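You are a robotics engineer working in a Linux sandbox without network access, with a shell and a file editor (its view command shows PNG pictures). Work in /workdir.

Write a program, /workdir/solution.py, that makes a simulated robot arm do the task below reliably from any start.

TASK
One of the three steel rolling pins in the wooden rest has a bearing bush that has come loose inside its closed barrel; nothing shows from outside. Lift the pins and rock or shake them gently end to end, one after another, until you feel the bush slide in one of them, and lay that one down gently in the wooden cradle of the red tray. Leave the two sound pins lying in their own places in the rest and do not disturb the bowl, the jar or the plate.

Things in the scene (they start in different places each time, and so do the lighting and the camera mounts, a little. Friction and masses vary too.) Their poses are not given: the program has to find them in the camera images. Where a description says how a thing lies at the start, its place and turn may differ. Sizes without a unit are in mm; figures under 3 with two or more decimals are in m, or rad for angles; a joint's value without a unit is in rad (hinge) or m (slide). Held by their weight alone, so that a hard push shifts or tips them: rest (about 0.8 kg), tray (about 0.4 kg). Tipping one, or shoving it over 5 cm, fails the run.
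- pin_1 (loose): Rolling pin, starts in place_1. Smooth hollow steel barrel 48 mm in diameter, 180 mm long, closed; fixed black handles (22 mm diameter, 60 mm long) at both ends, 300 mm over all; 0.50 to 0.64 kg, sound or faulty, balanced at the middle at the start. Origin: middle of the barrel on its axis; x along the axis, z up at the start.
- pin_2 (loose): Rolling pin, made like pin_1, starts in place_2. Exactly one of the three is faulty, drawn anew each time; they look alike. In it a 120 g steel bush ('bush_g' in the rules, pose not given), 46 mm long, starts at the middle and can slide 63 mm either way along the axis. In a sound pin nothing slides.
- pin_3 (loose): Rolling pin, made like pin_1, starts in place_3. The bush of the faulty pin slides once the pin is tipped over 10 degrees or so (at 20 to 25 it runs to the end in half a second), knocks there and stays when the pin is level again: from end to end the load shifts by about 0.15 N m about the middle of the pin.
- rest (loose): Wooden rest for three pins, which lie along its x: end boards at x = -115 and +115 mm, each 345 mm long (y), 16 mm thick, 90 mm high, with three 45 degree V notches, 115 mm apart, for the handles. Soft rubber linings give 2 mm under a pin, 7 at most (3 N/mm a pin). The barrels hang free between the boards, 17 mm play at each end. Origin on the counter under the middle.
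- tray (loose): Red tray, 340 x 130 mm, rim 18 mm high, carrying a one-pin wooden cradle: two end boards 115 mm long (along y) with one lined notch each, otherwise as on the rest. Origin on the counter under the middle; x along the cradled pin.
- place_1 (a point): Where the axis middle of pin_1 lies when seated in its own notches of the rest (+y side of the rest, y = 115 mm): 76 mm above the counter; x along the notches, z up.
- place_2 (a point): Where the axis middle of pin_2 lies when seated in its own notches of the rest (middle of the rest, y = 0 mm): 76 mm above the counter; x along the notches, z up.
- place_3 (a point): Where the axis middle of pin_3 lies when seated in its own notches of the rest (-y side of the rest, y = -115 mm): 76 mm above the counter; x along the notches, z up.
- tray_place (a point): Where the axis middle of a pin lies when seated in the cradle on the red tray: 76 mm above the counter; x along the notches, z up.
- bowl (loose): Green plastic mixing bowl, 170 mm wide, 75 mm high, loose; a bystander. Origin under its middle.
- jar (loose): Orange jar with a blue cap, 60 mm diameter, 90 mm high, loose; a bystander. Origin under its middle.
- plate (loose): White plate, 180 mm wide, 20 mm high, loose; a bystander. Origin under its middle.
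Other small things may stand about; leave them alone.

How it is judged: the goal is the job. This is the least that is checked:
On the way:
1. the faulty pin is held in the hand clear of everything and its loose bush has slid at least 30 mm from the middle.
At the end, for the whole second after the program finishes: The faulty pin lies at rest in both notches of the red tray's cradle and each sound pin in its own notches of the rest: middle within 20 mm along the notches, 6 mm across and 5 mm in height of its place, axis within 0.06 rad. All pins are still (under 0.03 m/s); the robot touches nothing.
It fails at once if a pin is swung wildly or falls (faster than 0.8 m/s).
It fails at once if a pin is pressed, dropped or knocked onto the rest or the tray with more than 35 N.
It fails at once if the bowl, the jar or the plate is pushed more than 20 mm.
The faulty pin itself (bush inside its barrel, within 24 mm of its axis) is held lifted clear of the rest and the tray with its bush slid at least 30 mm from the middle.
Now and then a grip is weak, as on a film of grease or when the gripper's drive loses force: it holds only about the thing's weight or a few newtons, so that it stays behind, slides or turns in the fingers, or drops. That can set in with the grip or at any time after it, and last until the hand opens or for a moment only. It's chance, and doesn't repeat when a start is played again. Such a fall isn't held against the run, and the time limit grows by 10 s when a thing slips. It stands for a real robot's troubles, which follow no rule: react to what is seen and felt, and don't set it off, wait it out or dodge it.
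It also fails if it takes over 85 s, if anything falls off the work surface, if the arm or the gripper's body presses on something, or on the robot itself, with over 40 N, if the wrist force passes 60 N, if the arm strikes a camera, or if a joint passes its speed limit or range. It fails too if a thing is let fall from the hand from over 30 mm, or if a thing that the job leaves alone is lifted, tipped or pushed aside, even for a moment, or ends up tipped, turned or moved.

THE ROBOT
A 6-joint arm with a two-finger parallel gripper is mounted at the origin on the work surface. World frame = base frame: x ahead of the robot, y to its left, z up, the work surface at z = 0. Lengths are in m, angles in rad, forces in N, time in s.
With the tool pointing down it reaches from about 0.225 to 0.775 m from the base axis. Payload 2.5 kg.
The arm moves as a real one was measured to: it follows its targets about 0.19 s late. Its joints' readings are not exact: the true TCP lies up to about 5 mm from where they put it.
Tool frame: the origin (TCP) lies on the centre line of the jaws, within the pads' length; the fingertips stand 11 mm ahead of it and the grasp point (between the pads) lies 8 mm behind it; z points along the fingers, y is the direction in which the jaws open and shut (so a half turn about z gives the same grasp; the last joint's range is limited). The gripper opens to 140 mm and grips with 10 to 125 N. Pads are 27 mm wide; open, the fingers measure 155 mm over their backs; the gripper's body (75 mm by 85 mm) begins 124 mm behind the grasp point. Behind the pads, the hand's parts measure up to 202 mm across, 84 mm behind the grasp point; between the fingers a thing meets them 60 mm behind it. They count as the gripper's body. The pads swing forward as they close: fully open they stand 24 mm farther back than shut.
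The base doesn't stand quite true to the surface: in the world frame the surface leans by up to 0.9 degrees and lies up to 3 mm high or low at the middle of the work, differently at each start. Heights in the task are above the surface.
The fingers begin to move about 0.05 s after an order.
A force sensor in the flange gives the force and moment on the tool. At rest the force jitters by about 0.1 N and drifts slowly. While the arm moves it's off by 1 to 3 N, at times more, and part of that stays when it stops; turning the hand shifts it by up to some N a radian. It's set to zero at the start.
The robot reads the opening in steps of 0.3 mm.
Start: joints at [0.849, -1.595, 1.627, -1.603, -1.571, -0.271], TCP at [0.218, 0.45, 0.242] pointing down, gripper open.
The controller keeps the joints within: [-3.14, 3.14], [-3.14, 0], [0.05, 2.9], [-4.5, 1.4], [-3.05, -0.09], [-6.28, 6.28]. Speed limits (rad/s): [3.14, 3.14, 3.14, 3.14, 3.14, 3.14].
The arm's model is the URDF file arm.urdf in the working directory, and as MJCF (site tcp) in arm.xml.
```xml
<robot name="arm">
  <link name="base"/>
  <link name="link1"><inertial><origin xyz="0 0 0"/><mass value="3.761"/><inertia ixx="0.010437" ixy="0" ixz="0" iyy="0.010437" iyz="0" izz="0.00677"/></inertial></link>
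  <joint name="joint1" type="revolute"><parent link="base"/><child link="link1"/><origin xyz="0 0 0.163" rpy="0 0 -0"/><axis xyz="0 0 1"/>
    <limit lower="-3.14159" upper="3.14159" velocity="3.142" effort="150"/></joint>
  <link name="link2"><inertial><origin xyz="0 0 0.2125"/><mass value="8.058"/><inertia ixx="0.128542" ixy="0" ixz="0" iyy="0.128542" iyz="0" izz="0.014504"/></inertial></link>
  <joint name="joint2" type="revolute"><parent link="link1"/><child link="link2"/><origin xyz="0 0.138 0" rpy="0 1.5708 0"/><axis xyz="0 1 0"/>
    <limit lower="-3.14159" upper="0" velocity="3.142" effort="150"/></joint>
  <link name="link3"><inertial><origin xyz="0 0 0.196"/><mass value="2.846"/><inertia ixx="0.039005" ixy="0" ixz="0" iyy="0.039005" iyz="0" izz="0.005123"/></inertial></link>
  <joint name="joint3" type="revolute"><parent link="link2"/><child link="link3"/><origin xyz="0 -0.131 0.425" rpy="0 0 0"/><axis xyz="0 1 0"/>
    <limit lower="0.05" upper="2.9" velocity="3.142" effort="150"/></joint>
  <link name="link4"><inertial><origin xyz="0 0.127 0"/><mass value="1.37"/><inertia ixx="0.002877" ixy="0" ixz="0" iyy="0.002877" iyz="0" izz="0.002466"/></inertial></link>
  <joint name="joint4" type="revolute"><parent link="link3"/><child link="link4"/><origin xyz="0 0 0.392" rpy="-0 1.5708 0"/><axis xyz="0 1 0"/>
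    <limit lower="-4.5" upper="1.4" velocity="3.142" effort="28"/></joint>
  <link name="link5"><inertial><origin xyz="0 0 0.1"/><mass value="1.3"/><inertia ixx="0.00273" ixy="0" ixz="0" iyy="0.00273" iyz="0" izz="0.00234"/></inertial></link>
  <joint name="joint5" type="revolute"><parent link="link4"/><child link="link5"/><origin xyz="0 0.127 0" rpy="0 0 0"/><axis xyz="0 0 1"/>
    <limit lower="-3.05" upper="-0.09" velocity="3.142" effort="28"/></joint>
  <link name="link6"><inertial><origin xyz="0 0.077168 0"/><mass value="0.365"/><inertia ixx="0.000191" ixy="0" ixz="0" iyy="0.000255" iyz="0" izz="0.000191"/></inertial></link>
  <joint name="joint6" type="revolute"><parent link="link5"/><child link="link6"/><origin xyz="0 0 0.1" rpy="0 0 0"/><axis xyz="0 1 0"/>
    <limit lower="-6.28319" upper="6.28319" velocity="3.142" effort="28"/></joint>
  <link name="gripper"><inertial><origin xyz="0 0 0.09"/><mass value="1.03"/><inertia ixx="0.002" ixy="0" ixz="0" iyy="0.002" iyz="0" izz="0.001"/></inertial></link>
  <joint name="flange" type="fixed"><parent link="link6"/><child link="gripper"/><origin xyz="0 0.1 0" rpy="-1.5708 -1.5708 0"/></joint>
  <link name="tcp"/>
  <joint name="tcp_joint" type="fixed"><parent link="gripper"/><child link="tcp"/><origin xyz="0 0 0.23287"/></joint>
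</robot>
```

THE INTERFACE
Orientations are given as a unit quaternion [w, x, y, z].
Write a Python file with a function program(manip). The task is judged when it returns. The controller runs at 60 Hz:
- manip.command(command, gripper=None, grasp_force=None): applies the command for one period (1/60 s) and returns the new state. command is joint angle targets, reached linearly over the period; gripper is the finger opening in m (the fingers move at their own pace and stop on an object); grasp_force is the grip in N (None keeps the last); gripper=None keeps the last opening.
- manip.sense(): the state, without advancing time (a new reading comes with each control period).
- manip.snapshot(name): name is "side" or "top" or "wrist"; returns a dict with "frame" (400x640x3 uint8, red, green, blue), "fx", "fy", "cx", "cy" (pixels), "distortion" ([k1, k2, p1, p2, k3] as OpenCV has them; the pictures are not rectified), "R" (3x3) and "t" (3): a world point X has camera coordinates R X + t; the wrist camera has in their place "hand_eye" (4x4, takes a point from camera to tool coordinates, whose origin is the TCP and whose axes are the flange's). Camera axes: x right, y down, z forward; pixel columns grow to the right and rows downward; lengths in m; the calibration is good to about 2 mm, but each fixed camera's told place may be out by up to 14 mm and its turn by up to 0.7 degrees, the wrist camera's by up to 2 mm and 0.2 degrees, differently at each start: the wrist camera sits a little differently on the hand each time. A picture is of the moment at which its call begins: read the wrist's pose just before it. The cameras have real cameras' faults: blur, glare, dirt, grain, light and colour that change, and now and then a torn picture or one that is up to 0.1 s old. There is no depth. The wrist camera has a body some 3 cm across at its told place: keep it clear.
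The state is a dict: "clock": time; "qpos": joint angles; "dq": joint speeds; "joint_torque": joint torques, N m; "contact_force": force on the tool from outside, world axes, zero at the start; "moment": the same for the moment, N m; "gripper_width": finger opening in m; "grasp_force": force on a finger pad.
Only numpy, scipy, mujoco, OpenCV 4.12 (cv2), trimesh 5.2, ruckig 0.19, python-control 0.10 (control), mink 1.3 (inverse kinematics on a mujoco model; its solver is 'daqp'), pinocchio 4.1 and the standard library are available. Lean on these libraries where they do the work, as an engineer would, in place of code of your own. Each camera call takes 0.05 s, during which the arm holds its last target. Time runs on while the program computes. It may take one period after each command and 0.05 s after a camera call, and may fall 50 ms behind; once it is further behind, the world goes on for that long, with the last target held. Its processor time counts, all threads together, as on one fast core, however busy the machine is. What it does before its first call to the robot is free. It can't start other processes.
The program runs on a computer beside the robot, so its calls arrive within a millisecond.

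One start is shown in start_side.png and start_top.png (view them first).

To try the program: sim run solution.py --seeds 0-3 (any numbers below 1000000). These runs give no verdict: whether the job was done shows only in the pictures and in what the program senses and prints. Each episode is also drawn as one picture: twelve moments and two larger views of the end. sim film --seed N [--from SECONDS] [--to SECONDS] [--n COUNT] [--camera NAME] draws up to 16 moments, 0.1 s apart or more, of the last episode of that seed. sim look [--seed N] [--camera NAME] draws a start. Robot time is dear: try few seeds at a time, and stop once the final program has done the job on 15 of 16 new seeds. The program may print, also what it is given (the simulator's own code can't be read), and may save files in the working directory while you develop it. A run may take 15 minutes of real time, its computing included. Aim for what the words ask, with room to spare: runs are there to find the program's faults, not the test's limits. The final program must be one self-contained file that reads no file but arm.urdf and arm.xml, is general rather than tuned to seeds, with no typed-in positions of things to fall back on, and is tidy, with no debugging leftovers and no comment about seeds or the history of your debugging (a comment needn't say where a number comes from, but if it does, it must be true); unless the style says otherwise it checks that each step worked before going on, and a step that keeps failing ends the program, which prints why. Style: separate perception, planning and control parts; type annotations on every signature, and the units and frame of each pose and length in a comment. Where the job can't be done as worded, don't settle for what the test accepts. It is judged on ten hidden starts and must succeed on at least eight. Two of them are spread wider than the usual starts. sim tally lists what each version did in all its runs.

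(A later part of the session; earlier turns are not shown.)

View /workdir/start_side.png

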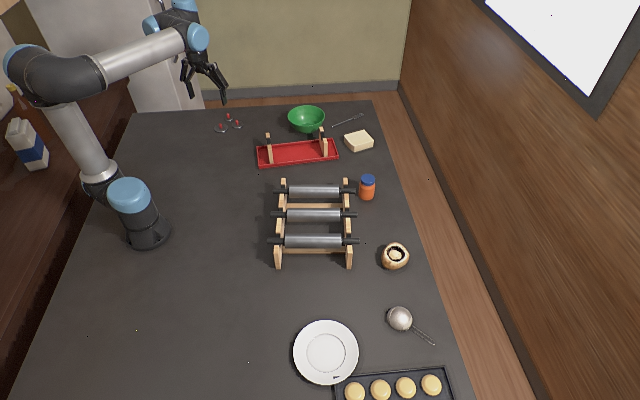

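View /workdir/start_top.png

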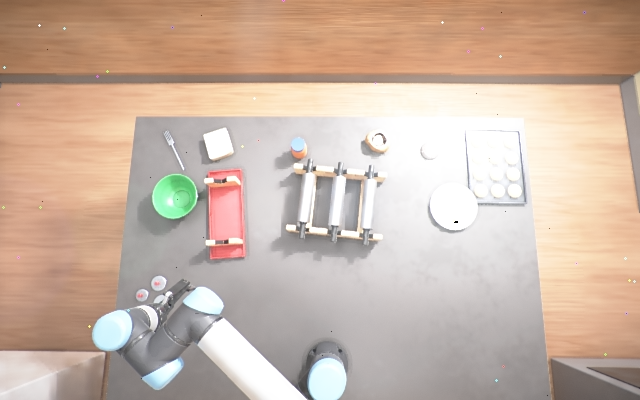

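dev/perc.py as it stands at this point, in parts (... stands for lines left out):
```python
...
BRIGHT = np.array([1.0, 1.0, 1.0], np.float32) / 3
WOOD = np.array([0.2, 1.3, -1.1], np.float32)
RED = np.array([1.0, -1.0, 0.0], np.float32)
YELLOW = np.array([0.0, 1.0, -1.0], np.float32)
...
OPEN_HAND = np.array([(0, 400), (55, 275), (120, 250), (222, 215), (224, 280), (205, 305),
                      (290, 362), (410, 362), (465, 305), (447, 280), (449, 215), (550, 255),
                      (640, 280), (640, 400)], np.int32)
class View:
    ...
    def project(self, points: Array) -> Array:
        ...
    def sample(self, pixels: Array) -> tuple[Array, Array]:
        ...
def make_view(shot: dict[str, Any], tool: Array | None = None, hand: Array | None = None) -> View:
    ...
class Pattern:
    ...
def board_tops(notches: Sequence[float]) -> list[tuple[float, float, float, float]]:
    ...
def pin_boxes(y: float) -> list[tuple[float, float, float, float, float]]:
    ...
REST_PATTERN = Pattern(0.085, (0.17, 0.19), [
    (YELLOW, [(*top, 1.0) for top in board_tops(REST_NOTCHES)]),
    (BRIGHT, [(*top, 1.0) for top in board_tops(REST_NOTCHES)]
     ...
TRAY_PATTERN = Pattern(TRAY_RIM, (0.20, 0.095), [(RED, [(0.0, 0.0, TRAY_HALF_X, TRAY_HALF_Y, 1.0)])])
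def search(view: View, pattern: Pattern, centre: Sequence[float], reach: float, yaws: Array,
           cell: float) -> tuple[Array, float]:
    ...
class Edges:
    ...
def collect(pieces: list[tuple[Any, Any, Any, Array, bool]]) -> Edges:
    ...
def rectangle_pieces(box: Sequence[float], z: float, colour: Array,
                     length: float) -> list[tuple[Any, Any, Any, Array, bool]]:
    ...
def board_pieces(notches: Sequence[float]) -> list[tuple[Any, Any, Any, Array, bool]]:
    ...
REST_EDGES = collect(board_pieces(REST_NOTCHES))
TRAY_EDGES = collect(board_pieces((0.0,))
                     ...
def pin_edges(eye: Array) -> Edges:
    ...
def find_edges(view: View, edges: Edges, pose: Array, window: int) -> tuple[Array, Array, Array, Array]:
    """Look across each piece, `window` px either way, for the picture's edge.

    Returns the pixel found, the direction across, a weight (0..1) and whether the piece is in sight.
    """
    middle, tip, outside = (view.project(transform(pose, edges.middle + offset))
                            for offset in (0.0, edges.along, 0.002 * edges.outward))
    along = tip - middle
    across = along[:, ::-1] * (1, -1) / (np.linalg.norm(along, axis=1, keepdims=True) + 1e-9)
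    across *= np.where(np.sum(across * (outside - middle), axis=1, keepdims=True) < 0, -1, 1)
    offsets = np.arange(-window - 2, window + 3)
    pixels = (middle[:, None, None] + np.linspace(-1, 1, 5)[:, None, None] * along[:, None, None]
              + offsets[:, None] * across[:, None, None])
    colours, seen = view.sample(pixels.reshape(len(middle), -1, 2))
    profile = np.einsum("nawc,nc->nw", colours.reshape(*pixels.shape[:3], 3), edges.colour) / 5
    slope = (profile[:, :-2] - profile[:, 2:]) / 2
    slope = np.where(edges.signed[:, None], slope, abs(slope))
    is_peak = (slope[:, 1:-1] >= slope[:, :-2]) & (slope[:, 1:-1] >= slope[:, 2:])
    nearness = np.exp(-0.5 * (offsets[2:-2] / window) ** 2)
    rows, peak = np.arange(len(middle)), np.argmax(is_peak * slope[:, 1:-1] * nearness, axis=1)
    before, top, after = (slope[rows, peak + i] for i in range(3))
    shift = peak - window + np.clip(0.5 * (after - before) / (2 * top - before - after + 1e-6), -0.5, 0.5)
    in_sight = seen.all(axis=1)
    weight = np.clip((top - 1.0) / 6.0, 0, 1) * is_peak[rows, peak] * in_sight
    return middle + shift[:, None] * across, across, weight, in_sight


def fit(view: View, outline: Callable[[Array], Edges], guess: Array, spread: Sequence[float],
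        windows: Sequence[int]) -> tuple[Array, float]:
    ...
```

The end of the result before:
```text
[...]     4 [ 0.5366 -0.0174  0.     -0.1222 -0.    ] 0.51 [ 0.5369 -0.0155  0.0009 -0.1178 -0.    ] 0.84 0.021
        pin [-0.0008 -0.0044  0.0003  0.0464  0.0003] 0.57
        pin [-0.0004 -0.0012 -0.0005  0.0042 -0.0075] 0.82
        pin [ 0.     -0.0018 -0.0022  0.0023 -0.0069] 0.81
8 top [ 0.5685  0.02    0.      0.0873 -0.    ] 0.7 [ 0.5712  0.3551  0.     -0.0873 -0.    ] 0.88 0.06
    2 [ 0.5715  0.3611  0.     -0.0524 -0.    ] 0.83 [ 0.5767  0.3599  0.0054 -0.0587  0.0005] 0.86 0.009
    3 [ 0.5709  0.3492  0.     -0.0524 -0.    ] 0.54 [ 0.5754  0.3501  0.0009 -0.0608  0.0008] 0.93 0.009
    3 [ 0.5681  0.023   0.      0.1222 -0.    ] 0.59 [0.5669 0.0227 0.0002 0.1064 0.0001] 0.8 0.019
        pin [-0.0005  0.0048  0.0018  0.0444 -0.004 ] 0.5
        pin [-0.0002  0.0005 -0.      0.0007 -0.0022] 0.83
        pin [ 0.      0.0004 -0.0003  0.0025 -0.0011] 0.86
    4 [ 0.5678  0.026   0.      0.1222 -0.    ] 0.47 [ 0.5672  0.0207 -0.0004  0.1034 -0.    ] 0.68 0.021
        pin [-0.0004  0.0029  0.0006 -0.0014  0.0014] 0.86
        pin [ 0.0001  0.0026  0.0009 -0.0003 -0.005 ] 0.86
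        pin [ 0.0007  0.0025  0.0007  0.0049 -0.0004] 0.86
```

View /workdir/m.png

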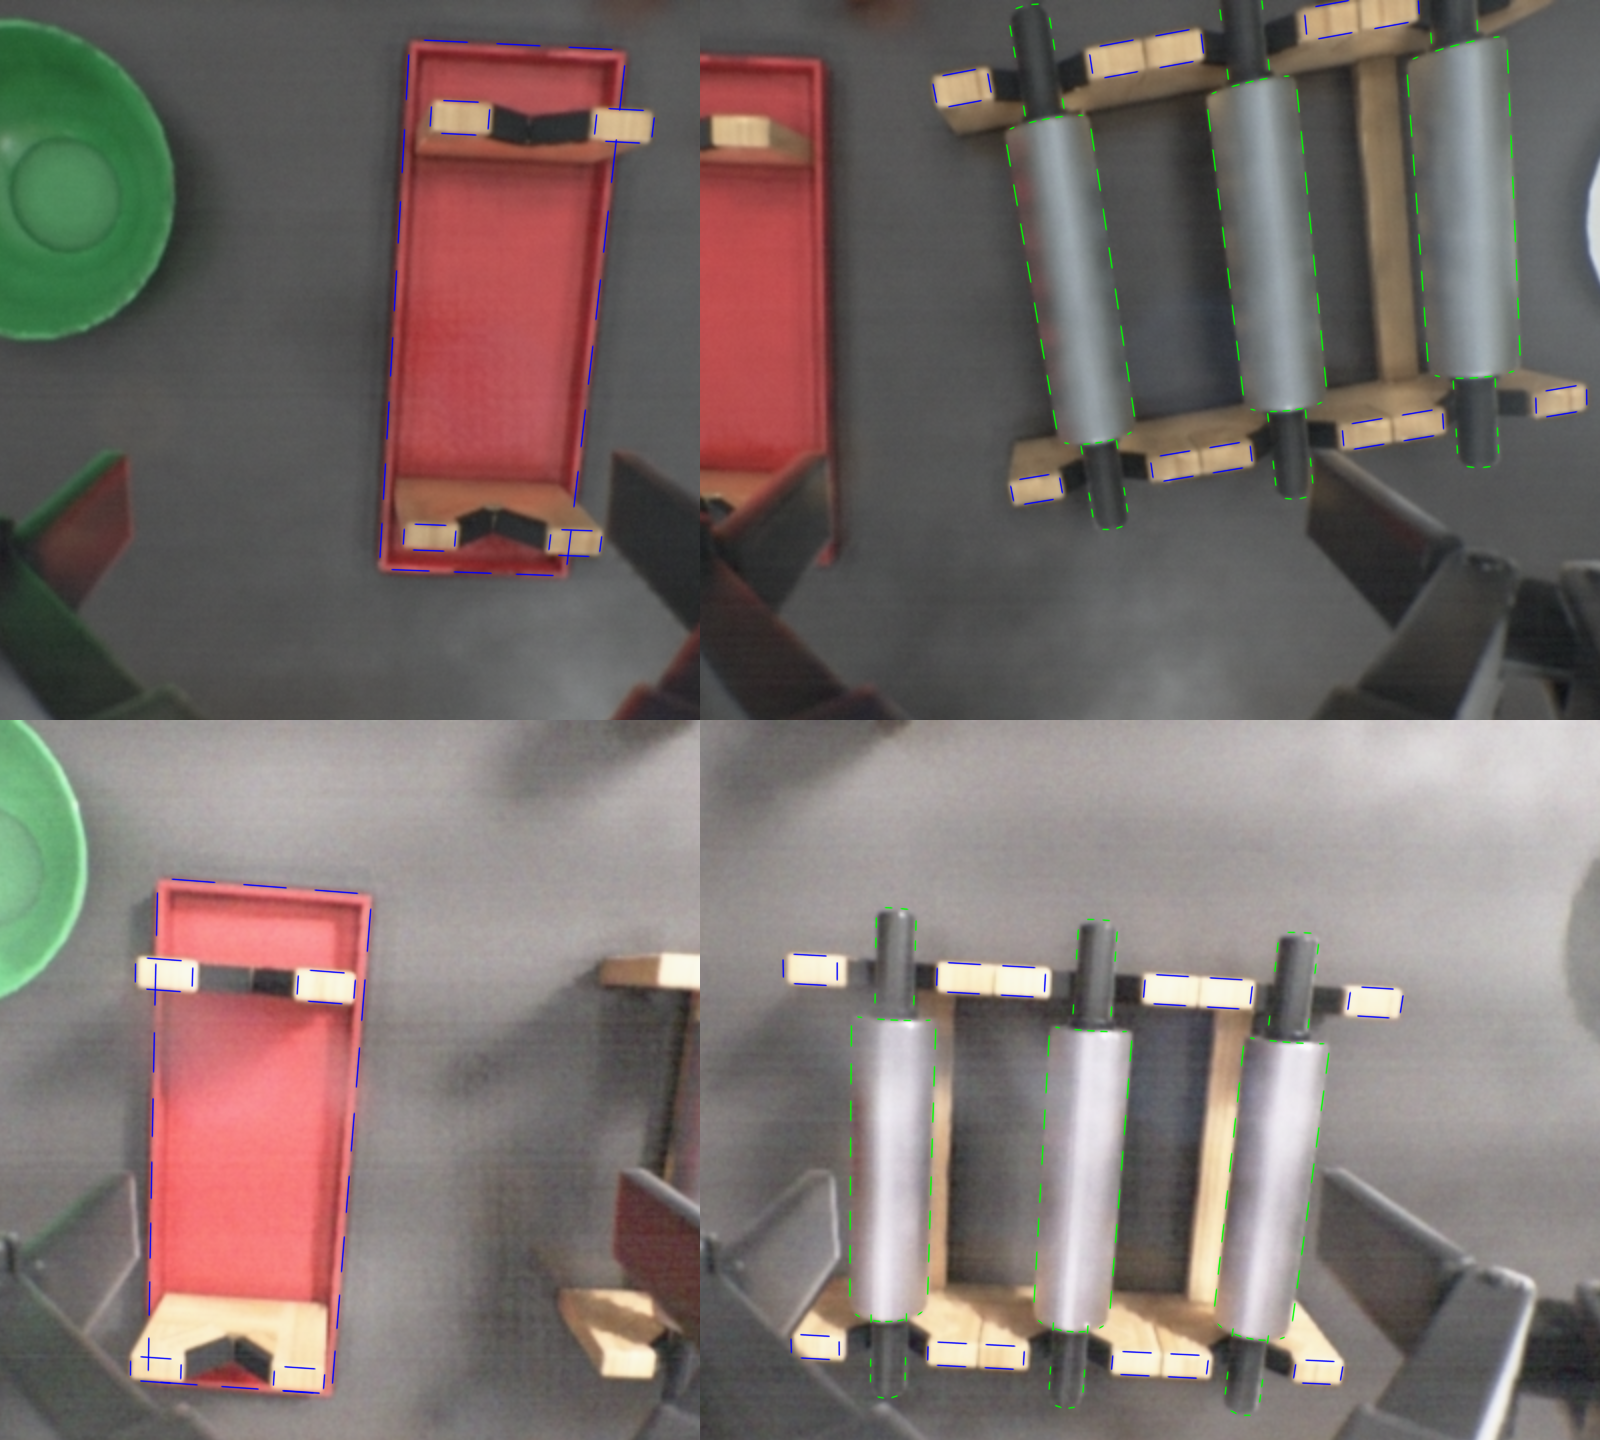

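```bash
cd /workdir; cat > dev/ctl.py <<'E'
# ======================================================================================
# Control: kinematics, smooth guarded moves, the fingers and the force sensor
# ======================================================================================

PERIOD = 1 / 60  # s
LAG = 0.19       # s by which the arm follows its targets

# The "hand" frame is the one that a well gripped pin has: z up, y from finger to finger, origin
# between the pads. This is the tool's pose in it.
TOOL_IN_HAND = make_pose((0.0, 0.0, -0.014)) @ np.diag([1.0, -1.0, -1.0, 1.0])


@dataclass(frozen=True)
class Pace:
    """Limits for a move of the hand."""
    speed: float         # m/s
    acceleration: float  # m/s^2
    turn_rate: float     # rad/s


FREE = Pace(0.45, 1.2, 1.3)
NEAR = Pace(0.20, 0.8, 0.8)
CARRY = Pace(0.22, 0.6, 0.7)
CREEP = Pace(0.016, 0.3, 0.2)


class Kinematics:
    """Joint angles (rad) to and from hand poses."""

    def __init__(self) -> None:
        self.configuration = mink.Configuration(mujoco.MjModel.from_xml_path("arm.xml"))
        self.task = mink.FrameTask("tcp", "site", position_cost=1.0, orientation_cost=0.3, lm_damping=0.1)

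    def hand(self, joints: Array) -> Array:
        """The hand's pose at these joint angles."""
        self.configuration.update(joints)
        tool = self.configuration.get_transform_frame_to_world("tcp", "site").as_matrix()
        return tool @ np.linalg.inv(TOOL_IN_HAND)

    def solve(self, hand: Array, near: Array) -> Array | None:
        """Joint angles for a hand pose, close to `near`; None if it is out of reach."""
        self.configuration.update(near)
        self.task.set_target(mink.SE3.from_matrix(hand @ TOOL_IN_HAND))
        for _ in range(30):
            if np.linalg.norm(self.task.compute_error(self.configuration)) < 2e-5:
                return self.configuration.q
            velocity = mink.solve_ik(self.configuration, [self.task], 1.0, "daqp", damping=1e-8)
            self.configuration.integrate_inplace(velocity, 1.0)
        return None


class Robot:
    """The arm, the gripper and their sensors."""

    def __init__(self, manip: Any, kinematics: Kinematics) -> None:
        self.manip, self.kinematics = manip, kinematics
        self.history: deque[dict[str, Any]] = deque([manip.sense()], maxlen=120)
        self.joints = np.array(self.state["qpos"])              # last target, rad
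        self.target = kinematics.hand(self.joints)              # the hand's pose at that target

    @property
    def state(self) -> dict[str, Any]:
        return self.history[-1]

    def hand(self) -> Array:
        """The hand's measured pose."""
        return self.kinematics.hand(self.manip.sense()["qpos"])

    def mean(self, key: str, periods: int) -> Array:
        """Mean of a reading over the last control periods."""
        return np.mean([self.history[-i] [key] for i in range(1, min(periods, len(self.history)) + 1)], axis=0)

    def tick(self, opening: float | None = None, grip: float | None = None) -> None:
        """Send the present target for one period, with a finger opening (m) and grip (N) if given."""
        self.history.append(self.manip.command(self.joints, gripper=opening, grasp_force=grip))

    def aim(self, hand: Array) -> None:
        """Make this hand pose the target; it must lie close to the last one."""
        joints = self.kinematics.solve(hand, self.joints)
        if joints is None:
            raise StepFailed(f"the hand cannot reach {np.round(hand[:3, 3], 3)}")
        self.joints, self.target = joints, hand

    def wait(self, seconds: float, stop: Callable[[], bool] | None = None) -> bool:
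        """Hold the target. Returns False if `stop` cut it short."""
        for _ in range(round(seconds / PERIOD)):
            self.tick()
            if stop is not None and stop():
                return False
        return True

    def move(self, goal: Array, pace: Pace, stop: Callable[[], bool] | None = None) -> bool:
        """Move the hand straight to a pose. Returns False if `stop` made it brake on the way."""
        start, end = coordinates(self.target), coordinates(goal)
        distance, turn = np.linalg.norm((end - start)[:3]) + 1e-6, np.linalg.norm((end - start)[3:]) + 1e-6
        request, result = ruckig.InputParameter(1), ruckig.OutputParameter(1)
        request.current_position, request.target_position = [0.0], [1.0]
        request.max_velocity = [min(pace.speed / distance, pace.turn_rate / turn, 20.0)]
        request.max_acceleration = [min(pace.acceleration / distance, 3 * pace.turn_rate / turn, 200.0)]
        request.max_jerk = [8 * request.max_acceleration[0]]
        generator, status, braking = ruckig.Ruckig(1, PERIOD), ruckig.Result.Working, False
        while status == ruckig.Result.Working:
            status = generator.update(request, result)
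            result.pass_to_input(request)
            values = start + result.new_position[0] * (end - start)
            self.aim(make_pose(values[:3], *values[3:]))
            self.tick()
            if not braking and stop is not None and stop():
                braking = True
                request.control_interface = ruckig.ControlInterface.Velocity
                request.max_acceleration = [2 * request.max_acceleration[0]]
                request.max_jerk = [6 * request.max_jerk[0]]
        return not braking

    def settle(self) -> None:
        """Wait until the arm has caught up with its target and stands."""
        self.wait(LAG)
        self.wait(1.0, lambda: np.abs(self.mean("dq", 3)).max() < 0.01)

    def set_fingers(self, opening: float, grip: float | None = None) -> float:
        """Order a finger opening (m) and wait until the fingers stand. Returns their opening (m)."""
        self.tick(opening, grip)
        self.wait(0.2)
        self.wait(2.5, lambda: abs(self.state["gripper_width"] - self.history[-7]["gripper_width"]) < 5e-4)
        return self.state["gripper_width"]


E
cat > dev/rec.py <<'E'

import pickle as _pk, time as _tm
class _Rec:
    def __init__(s,m): s.m=m; s.log=[]; s.shots=[]
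    def sense(s): return s.m.sense()
    def command(s,c,gripper=None,grasp_force=None):
        st=s.m.command(c,gripper=gripper,grasp_force=grasp_force); s.log.append((np.array(c),gripper,st)); return st
    def snapshot(s,n):
        st=s.m.sense(); p=s.m.snapshot(n); s.shots.append(dict(p,name=n,state=st)); return p
_program=program
def program(manip):
    r=_Rec(manip)
    try: _program(r)
    finally:
        n='data/r_%d.pkl'%(_tm.time()*1000%1e9); _pk.dump((r.shots,r.log),open(n,'wb')); print(n)
E
cat > dev/x1.py <<'E'
def program(manip):
    cv2.setNumThreads(1)
    k=Kinematics(); r=Robot(manip,k)
    top=make_view(manip.snapshot('top')); yaws=np.radians(np.arange(-90,90,5))
    rest,_=search(top,REST_PATTERN,(.5,0),.45,yaws,.007); tray,_=search(top,TRAY_PATTERN,(.5,0),.55,yaws,.008)
    def look(g,pat,E):
        r.move(g@make_pose((-.05,-.01,.315)),FREE); r.settle()
        h=r.hand(); v=make_view(manip.snapshot('wrist'),h@TOOL_IN_HAND,OPEN_HAND)
        g2,s=search(v,pat,g[:2,3],.045,coordinates(g)[3]+np.radians(np.arange(-6,7,2)),.003)
        p,q=fit(v,lambda e:E,g2,(.01,.01,.005,.05,.003),(7,5,3,3)); print(r.state['clock'],coordinates(p),s,q); return p
    tray=look(tray,TRAY_PATTERN,TRAY_EDGES); rest=look(rest,REST_PATTERN,REST_EDGES)
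    for y in REST_NOTCHES:
        pl=rest@make_pose((0,y,SEAT_HEIGHT))
        r.tick(.08,30); r.move(raised(pl,.07),FREE); r.move(pl,NEAR); r.settle(); manip.snapshot('wrist')
        print(r.set_fingers(0,30)); r.tick(0,90); r.wait(.3); manip.snapshot('wrist')
        up=raised(pl,.075); r.move(up,CARRY); r.settle(); r.wait(.2); manip.snapshot('wrist'); m=[r.mean('moment',12)]
        for a in (.4,-.4):
            r.move(up@make_pose((0,0,0),0,a),CARRY); r.wait(.7); r.move(up,CARRY); r.settle(); r.wait(.2); m.append(r.mean('moment',12)); manip.snapshot('wrist')
        print(np.round(m,3))
        r.move(raised(pl,.008),CARRY); r.move(raised(pl,-.002),CREEP); r.settle(); r.set_fingers(.08); r.move(raised(pl,.07),NEAR)
    r.tick(.14); look(rest,REST_PATTERN,REST_EDGES)
E
cat dev/head.py dev/perc.py dev/ctl.py dev/x1.py dev/rec.py > dev/run.py; sim run dev/run.py --seeds 1-2
```

```text
seed 1: ran (47.4 s)
  peaks (forces smoothed over 0.04 s; joint_speed as a share of its limit): {'wrist_N': 8.83, 'joint_speed': 0.4}
  printed:
    1.8167 [ 0.49858189  0.19068049  0.00340512 -0.04273815  0.00100452] 0.7218720316886902 0.9393939393939394
    3.55 [ 5.47247878e-01 -1.51985751e-01  9.47781872e-04  1.72329816e-01
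      4.24710320e-04] 0.6859990954399109 0.8125
    0.046665
    [[ 0.004  0.041 -0.006]
     [ 0.004  0.034 -0.009]
     [ 0.005  0.036 -0.005]]
    0.04697
    [[ 0.002  0.04  -0.013]
     [-0.005  0.111 -0.007]
     [ 0.015 -0.044  0.001]]
    0.04697
    [[-0.001  0.042 -0.01 ]
     [ 0.004  0.037 -0.021]
     [ 0.006  0.026  0.   ]]
    46.05 [ 5.46959667e-01 -1.49172006e-01  1.31856615e-03  1.71372106e-01
      4.04493340e-04] 0.693320631980896 0.7878787878787878
    data/r_213406498.pkl
seed 2: ran (47.72 s, 0.05 s of it while the program computed)
  peaks (forces smoothed over 0.04 s; joint_speed as a share of its limit): {'wrist_N': 8.5, 'joint_speed': 0.33}
  printed:
    1.8833 [ 5.77761540e-01  2.65634698e-01  4.03168311e-03 -1.87446080e-01
      2.13880407e-04] 0.8141233921051025 0.9210526315789473
    3.6833 [ 5.85928525e-01 -1.36900732e-01 -2.46085133e-03 -1.73906556e-01
      2.13417847e-04] 0.6313648223876953 0.8484848484848485
    0.04697
    [[ 0.046 -0.023 -0.016]
     [ 0.044 -0.018 -0.01 ]
     [ 0.03  -0.02   0.001]]
    0.04697
    [[ 0.042 -0.016 -0.01 ]
     [ 0.034 -0.015 -0.02 ]
     [ 0.035 -0.022 -0.007]]
    0.046665
    [[ 0.041 -0.016 -0.028]
     [ 0.057  0.054 -0.013]
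     [ 0.027 -0.09  -0.022]]
    46.3167 [ 5.85901401e-01 -1.36819855e-01 -2.43575658e-03 -1.73673112e-01
      1.89393705e-04] 0.6685114502906799 0.8484848484848485
    data/r_213400518.pkl
seed 1 drawn, picture: /workdir/pics/film_11_1.png
seed 2 drawn, picture: /workdir/pics/film_11_2.png
2 run
```

```bash
cd /workdir; python -c "import matplotlib" ; cat > dev/plot.py <<'E'
import pickle,sys,numpy as np,cv2
sh,log=pickle.load(open(sys.argv[1],'rb'))
t0,t1=(float(sys.argv[2]),float(sys.argv[3])) if len(sys.argv)>2 else (0,1e3)
import mujoco
m=mujoco.MjModel.from_xml_path('arm.xml'); d=mujoco.MjData(m)
def fk(q):
    d.qpos[:]=q; mujoco.mj_kinematics(m,d); return np.r_[d.site_xpos[0][2]+.014,np.arcsin(-d.site_xmat[0][6])/4]
L=[l for l in log if t0<=l[2]['clock']<=t1]; t=np.array([l[2]['clock'] for l in L])
P={'z,pitch/4':np.array([fk(l[2]['qpos']) for l in L])}
for k in ('contact_force','moment','gripper_width','grasp_force'): P[k]=np.array([l[2][k] for l in L]).reshape(len(L),-1)
W,H=1800,250; im=np.full((H*len(P),W,3),255,np.uint8)
for i,(k,v) in enumerate(P.items()):
    lo,hi=v.min(),v.max()+1e-9
    for y in np.linspace(lo,hi,5):
        r=int(i*H+H-10-(y-lo)/(hi-lo)*(H-25)); cv2.line(im,(0,r),(W,r),(220,220,220)); cv2.putText(im,'%.3f'%y,(0,r),0,.4,(0,0,0))
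    for x in np.arange(np.ceil(t[0]),t[-1],1 if t[-1]-t[0]<30 else 2):
        c=int(50+(x-t[0])/(t[-1]-t[0])*(W-55)); cv2.line(im,(c,i*H),(c,i*H+H),(230,230,230)); cv2.putText(im,'%d'%x,(c,i*H+H),0,.4,(0,0,0))
    for j in range(v.shape[1]):
        cv2.polylines(im,[np.c_[50+(t-t[0])/(t[-1]-t[0])*(W-55),i*H+H-10-(v[:,j]-lo)/(hi-lo)*(H-25)].astype(np.int32)],False,[(0,0,255),(0,160,0),(255,0,0)][j])
    cv2.putText(im,k,(200,i*H+15),0,.5,(0,0,0))
cv2.imwrite('p.png',im)
E
python dev/plot.py data/r_213406498.pkl 3 32; python -c "
import pickle,cv2,numpy as np
R=[]
for f in ('213406498','213400518'):
  sh,_=pickle.load(open(f'data/r_{f}.pkl','rb')); I=[s['frame'][...,::-1] for s in sh]
  R+=[np.hstack(I[1:4]),np.hstack([I[4],I[5],I[11]])]
cv2.imwrite('m.png',np.vstack(R))"
```

View /workdir/p.png

View /workdir/m.png

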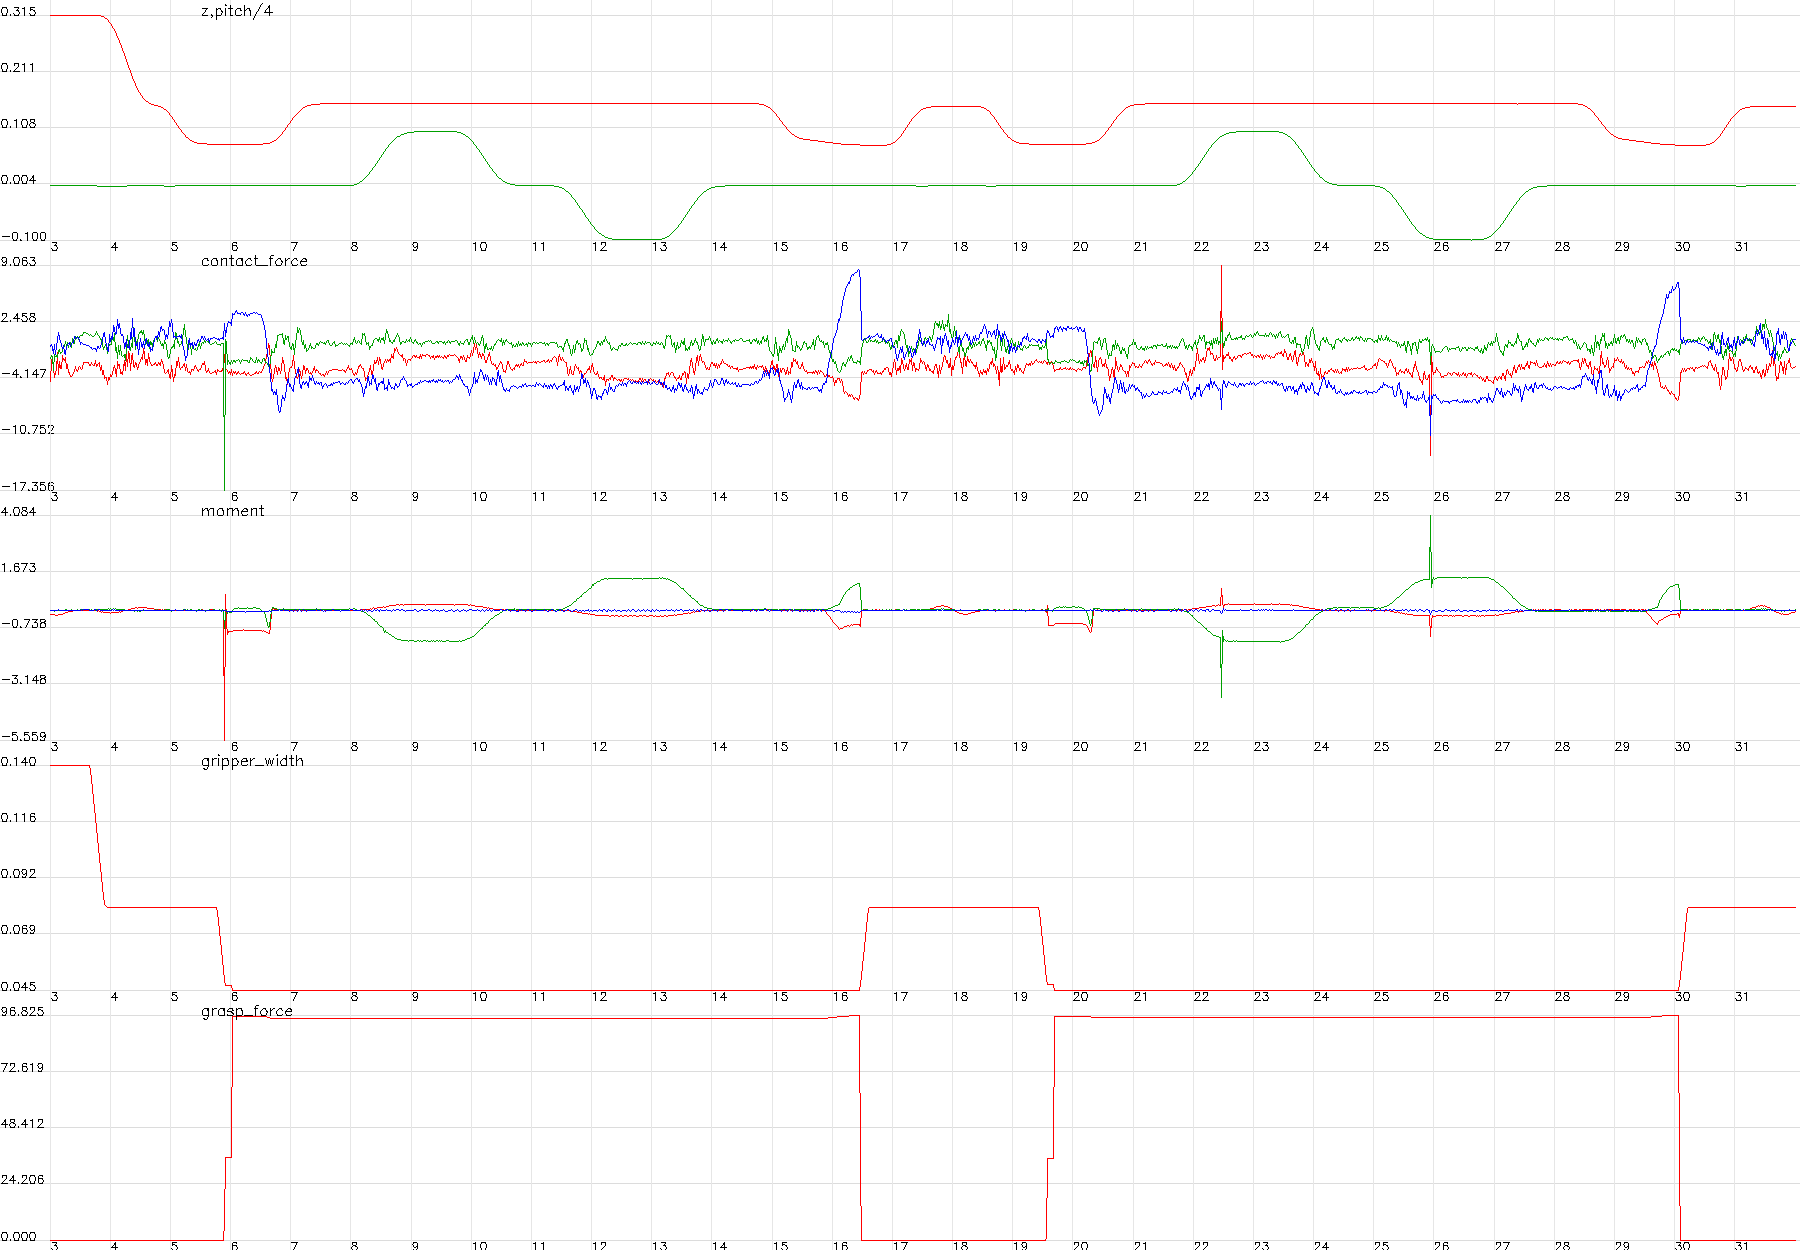

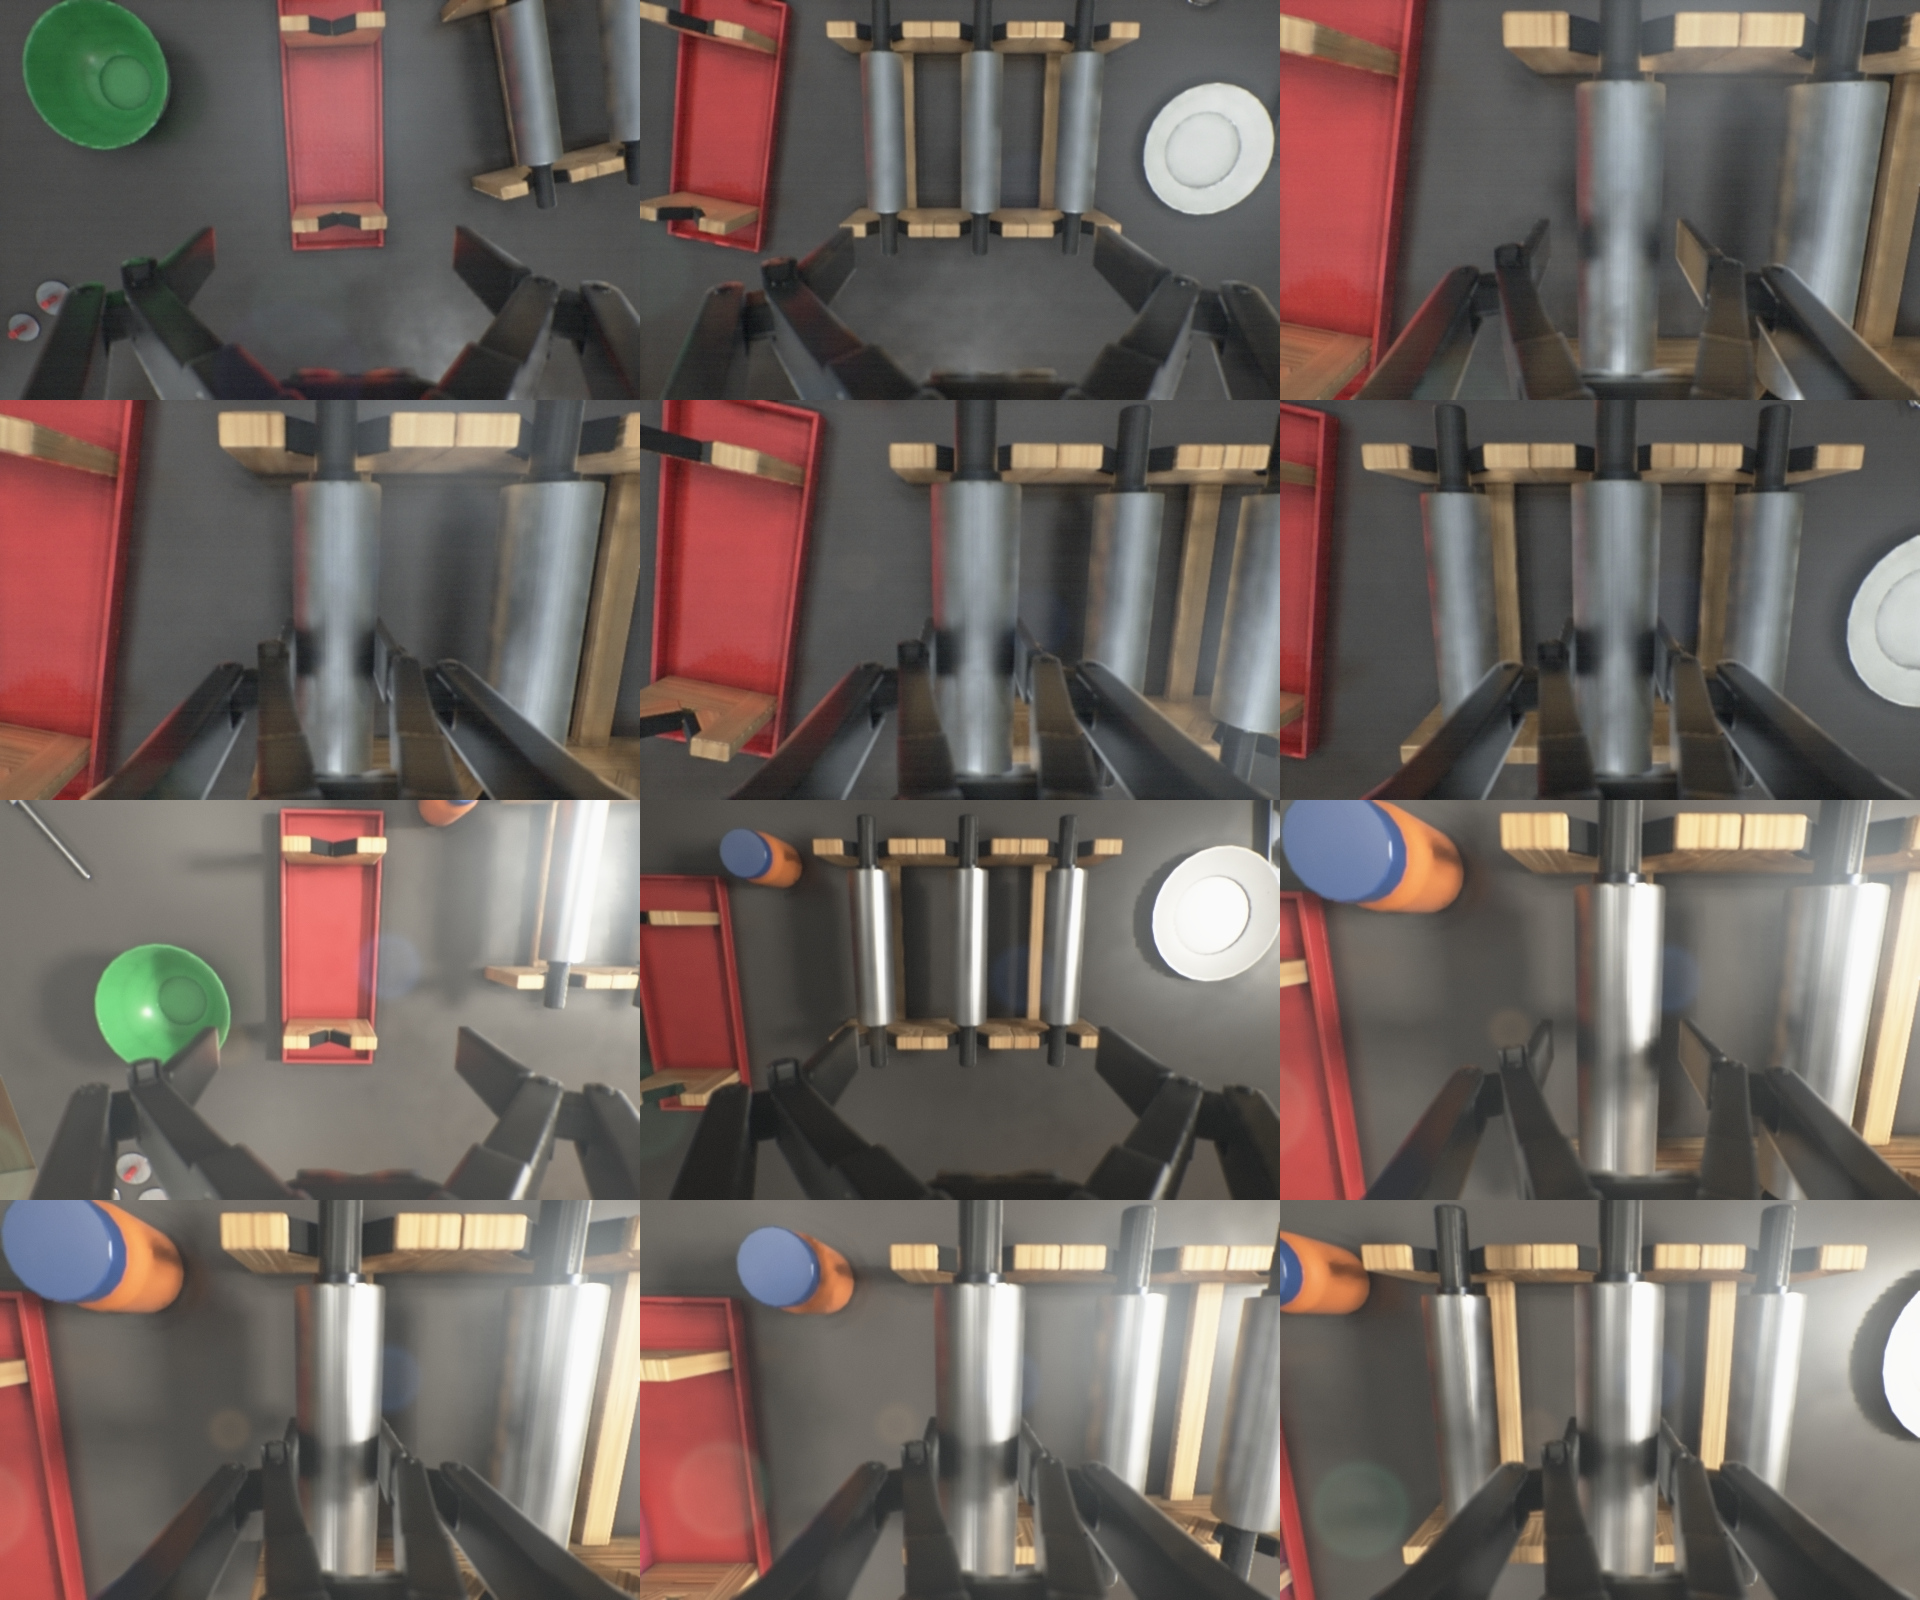

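```bash
cd /workdir; python - <<'E'
s=open('dev/perc.py').read()
s=s.replace('''    profile = np.einsum("nawc,nc->nw", colours.reshape(*pixels.shape[:3], 3), edges.colour) / 5
    slope = (profile[:, :-2] - profile[:, 2:]) / 2
    slope = np.where(edges.signed[:, None], slope, abs(slope))
''','''    profile = colours.reshape(*pixels.shape[:3], 3).mean(axis=1)
    change = (profile[:, :-2] - profile[:, 2:]) / 2
    abrupt = change[:, 2:-2] - (change[:, :-4] + change[:, 4:]) / 2  # leaves out smooth reflections
    abrupt = np.sqrt(np.maximum(np.mean(abrupt * change[:, 2:-2], axis=2), 0))
    slope = np.where(edges.signed[:, None], np.einsum("nwc,nc->nw", change[:, 2:-2], edges.colour), abrupt)
''').replace('np.arange(-window - 2, window + 3)','np.arange(-window - 4, window + 5)').replace('offsets[2:-2]','offsets[4:-4]')
s=s.replace('''

@dataclass
class View''','''# The same for the hand shut on a barrel.
SHUT_HAND = np.array([(0, 400), (240, 255), (285, 205), (390, 205), (440, 255), (640, 400)], np.int32)


@dataclass
class View''',1).replace('''np.int32)
# The same''','''np.int32)
# The same''')
open('dev/perc2.py','w').write(s)
E
cat > dev/t2.py <<'E'
import pickle,time,sys
exec(open('dev/head.py').read()+open('dev/perc2.py').read()+open('dev/ctl.py').read())
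np.set_printoptions(precision=4,suppress=True,linewidth=200)
k=Kinematics()
for f in ('213406498','213400518'):
    sh,_=pickle.load(open(f'data/r_{f}.pkl','rb'))
    for i,s in enumerate(sh[3:-1]):
        if i%5==0: print(); continue
        v=make_view(s,TOOL_IN_HAND,SHUT_HAND); t=time.time()
        p,q=fit(v,pin_edges,np.eye(4),(.02,.002,.01,.005,.2),(9,5,3,3)); print(coordinates(p),round(q,2),round(time.time()-t,4))
E
python dev/t2.py; sed -i 's/perc.py/perc2.py/' dev/t1.py; python dev/t1.py | grep pin | awk '{print}' | head -48
```

```text

[ 0.0016  0.0008 -0.004  -0.0002 -0.0037] 0.79 0.0053
[-0.0001  0.0012  0.0034  0.0003  0.0949] 0.8 0.0041
[-0.0001  0.0012  0.0034  0.0003  0.0933] 0.8 0.004
[-0.0001  0.0012  0.0037  0.0001  0.0998] 0.8 0.0041

[ 0.0015  0.0012 -0.0017  0.0003  0.0035] 0.79 0.0041
[0.0007 0.0013 0.0014 0.0008 0.0548] 0.8 0.0041
[0.0007 0.0012 0.0016 0.0008 0.0616] 0.73 0.004
[ 0.001   0.0013  0.0004 -0.0008  0.0297] 0.79 0.0039

[ 0.0016  0.0011 -0.0021  0.      0.0076] 0.79 0.004
[0.0001 0.0013 0.0043 0.0006 0.1153] 0.73 0.0039
[0.0001 0.0013 0.0044 0.0006 0.116 ] 0.67 0.0039
[0.0001 0.0013 0.0043 0.0006 0.1143] 0.67 0.004

[-0.0002 -0.0005  0.0013  0.0002  0.0107] 0.86 0.0047
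[-0.0007 -0.0006  0.0034  0.0006  0.0504] 0.71 0.0041
[-0.0008 -0.0006  0.0036  0.0007  0.0518] 0.71 0.004
[-0.0008 -0.0006  0.0035  0.0008  0.0503] 0.71 0.004

[ 0.0005 -0.0006 -0.0011 -0.0001  0.0097] 0.64 0.0041
[-0.0003 -0.0004  0.0027  0.0001  0.0538] 0.8 0.0041
[-0.0003 -0.0004  0.0026  0.0001  0.0536] 0.8 0.0039
[-0.0003 -0.0004  0.0026  0.0001  0.0543] 0.8 0.0041

[ 0.0008 -0.0003 -0.0002  0.0003  0.0165] 0.71 0.0041
[ 0.0001 -0.0004  0.0024  0.0007  0.0582] 0.8 0.004
[ 0.0001 -0.0004  0.0023  0.0007  0.0596] 0.8 0.004
[ 0.0001 -0.0004  0.0024  0.0007  0.0574] 0.8 0.004
        pin [ 0.0003 -0.0003  0.0007 -0.0022 -0.0025] 0.81
        pin [ 0.0002 -0.0012  0.0005 -0.0037 -0.004 ] 0.74
        pin [ 0.0003  0.0044 -0.0002  0.0162 -0.0078] 0.58
        pin [-0.0007  0.0001 -0.0016 -0.0033 -0.0078] 0.8
        pin [-0.0009  0.0004 -0.0008 -0.0075 -0.0004] 0.63
        pin [-0.0005  0.0003 -0.0005 -0.0107 -0.0031] 0.82
        pin [ 0.0002  0.0006 -0.0004 -0.0008 -0.0045] 0.9
        pin [ 0.0003  0.0005  0.0004  0.0057 -0.0037] 0.91
        pin [ 0.0004  0.0014  0.0005  0.0112 -0.0056] 0.86
        pin [ 0.0003  0.0002 -0.0001 -0.0006 -0.006 ] 0.87
        pin [ 0.0006 -0.0001 -0.002   0.0059  0.0035] 0.9
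        pin [ 0.0007  0.0009 -0.0002  0.0084  0.0007] 0.9
        pin [-0.0001 -0.0002  0.0003 -0.0014 -0.0004] 0.85
        pin [-0.0003 -0.0007  0.0001  0.0015 -0.0039] 0.77
        pin [-0.0002  0.0033 -0.0003 -0.0036  0.0023] 0.73
        pin [ 0.0001 -0.0004 -0.0003 -0.0045 -0.0031] 0.89
        pin [-0.0004 -0.0013 -0.0013 -0.0005 -0.0054] 0.61
        pin [-0.0001 -0.0011 -0.0009 -0.0033  0.0012] 0.75
        pin [-0.0004  0.0005  0.0005  0.0006  0.0034] 0.75
        pin [-0.0001  0.0002 -0.0004  0.0058  0.001 ] 0.56
        pin [0.0003 0.0005 0.0008 0.0044 0.0013] 0.89
        pin [-0.0002  0.0008 -0.0005  0.002  -0.0013] 0.78
        pin [-0.0004  0.0016 -0.0006  0.0063  0.0011] 0.74
        pin [-0.0002 -0.0001 -0.0022  0.0053 -0.0031] 0.76
        pin [ 0.0003 -0.0003  0.0003 -0.002  -0.0014] 0.88
        pin [ 0.0004 -0.001   0.0002  0.0005 -0.0067] 0.89
        pin [ 0.0011  0.0056 -0.001   0.0466 -0.0021] 0.63
        pin [ 0.0007 -0.0002  0.0017 -0.0015 -0.0049] 0.88
        pin [ 0.0004 -0.      0.0014 -0.0002  0.0009] 0.9
        pin [ 0.0001 -0.0029 -0.002  -0.0068 -0.0085] 0.86
        pin [ 0.0006 -0.0009  0.     -0.006   0.0062] 0.7
        pin [ 0.0007 -0.0009  0.0004  0.0015  0.0099] 0.69
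        pin [ 0.0005 -0.0012 -0.0007  0.004   0.0088] 0.77
        pin [-0.0001  0.0011 -0.0029 -0.0026  0.0067] 0.81
        pin [ 0.0001 -0.0008 -0.0008  0.0015  0.008 ] 0.69
        pin [-0.0006 -0.0025 -0.005  -0.0013  0.0125] 0.83
        pin [-0.0005 -0.0004  0.0004  0.0047  0.0009] 0.81
        pin [-0.0003 -0.0009 -0.0009  0.0009 -0.0044] 0.75
        pin [-0.0001 -0.0014 -0.0022 -0.0013 -0.0005] 0.83
        pin [-0.0005 -0.0006 -0.001   0.0101  0.0026] 0.95
        pin [-0.0004 -0.0013 -0.0004  0.0035 -0.0086] 0.79
        pin [ 0.     -0.0018 -0.002   0.0025 -0.0075] 0.81
        pin [-0.0005  0.0041  0.0015  0.0453 -0.0029] 0.43
        pin [-0.0002  0.0004  0.0001 -0.0001 -0.0023] 0.83
        pin [-0.0001  0.0003 -0.0005  0.0026 -0.0007] 0.85
        pin [-0.0007  0.0024  0.0016 -0.0027  0.0023] 0.86
        pin [ 0.0001  0.0025  0.0009 -0.0011 -0.0053] 0.81
        pin [ 0.0009  0.0025  0.0013  0.0044 -0.0015] 0.86
```

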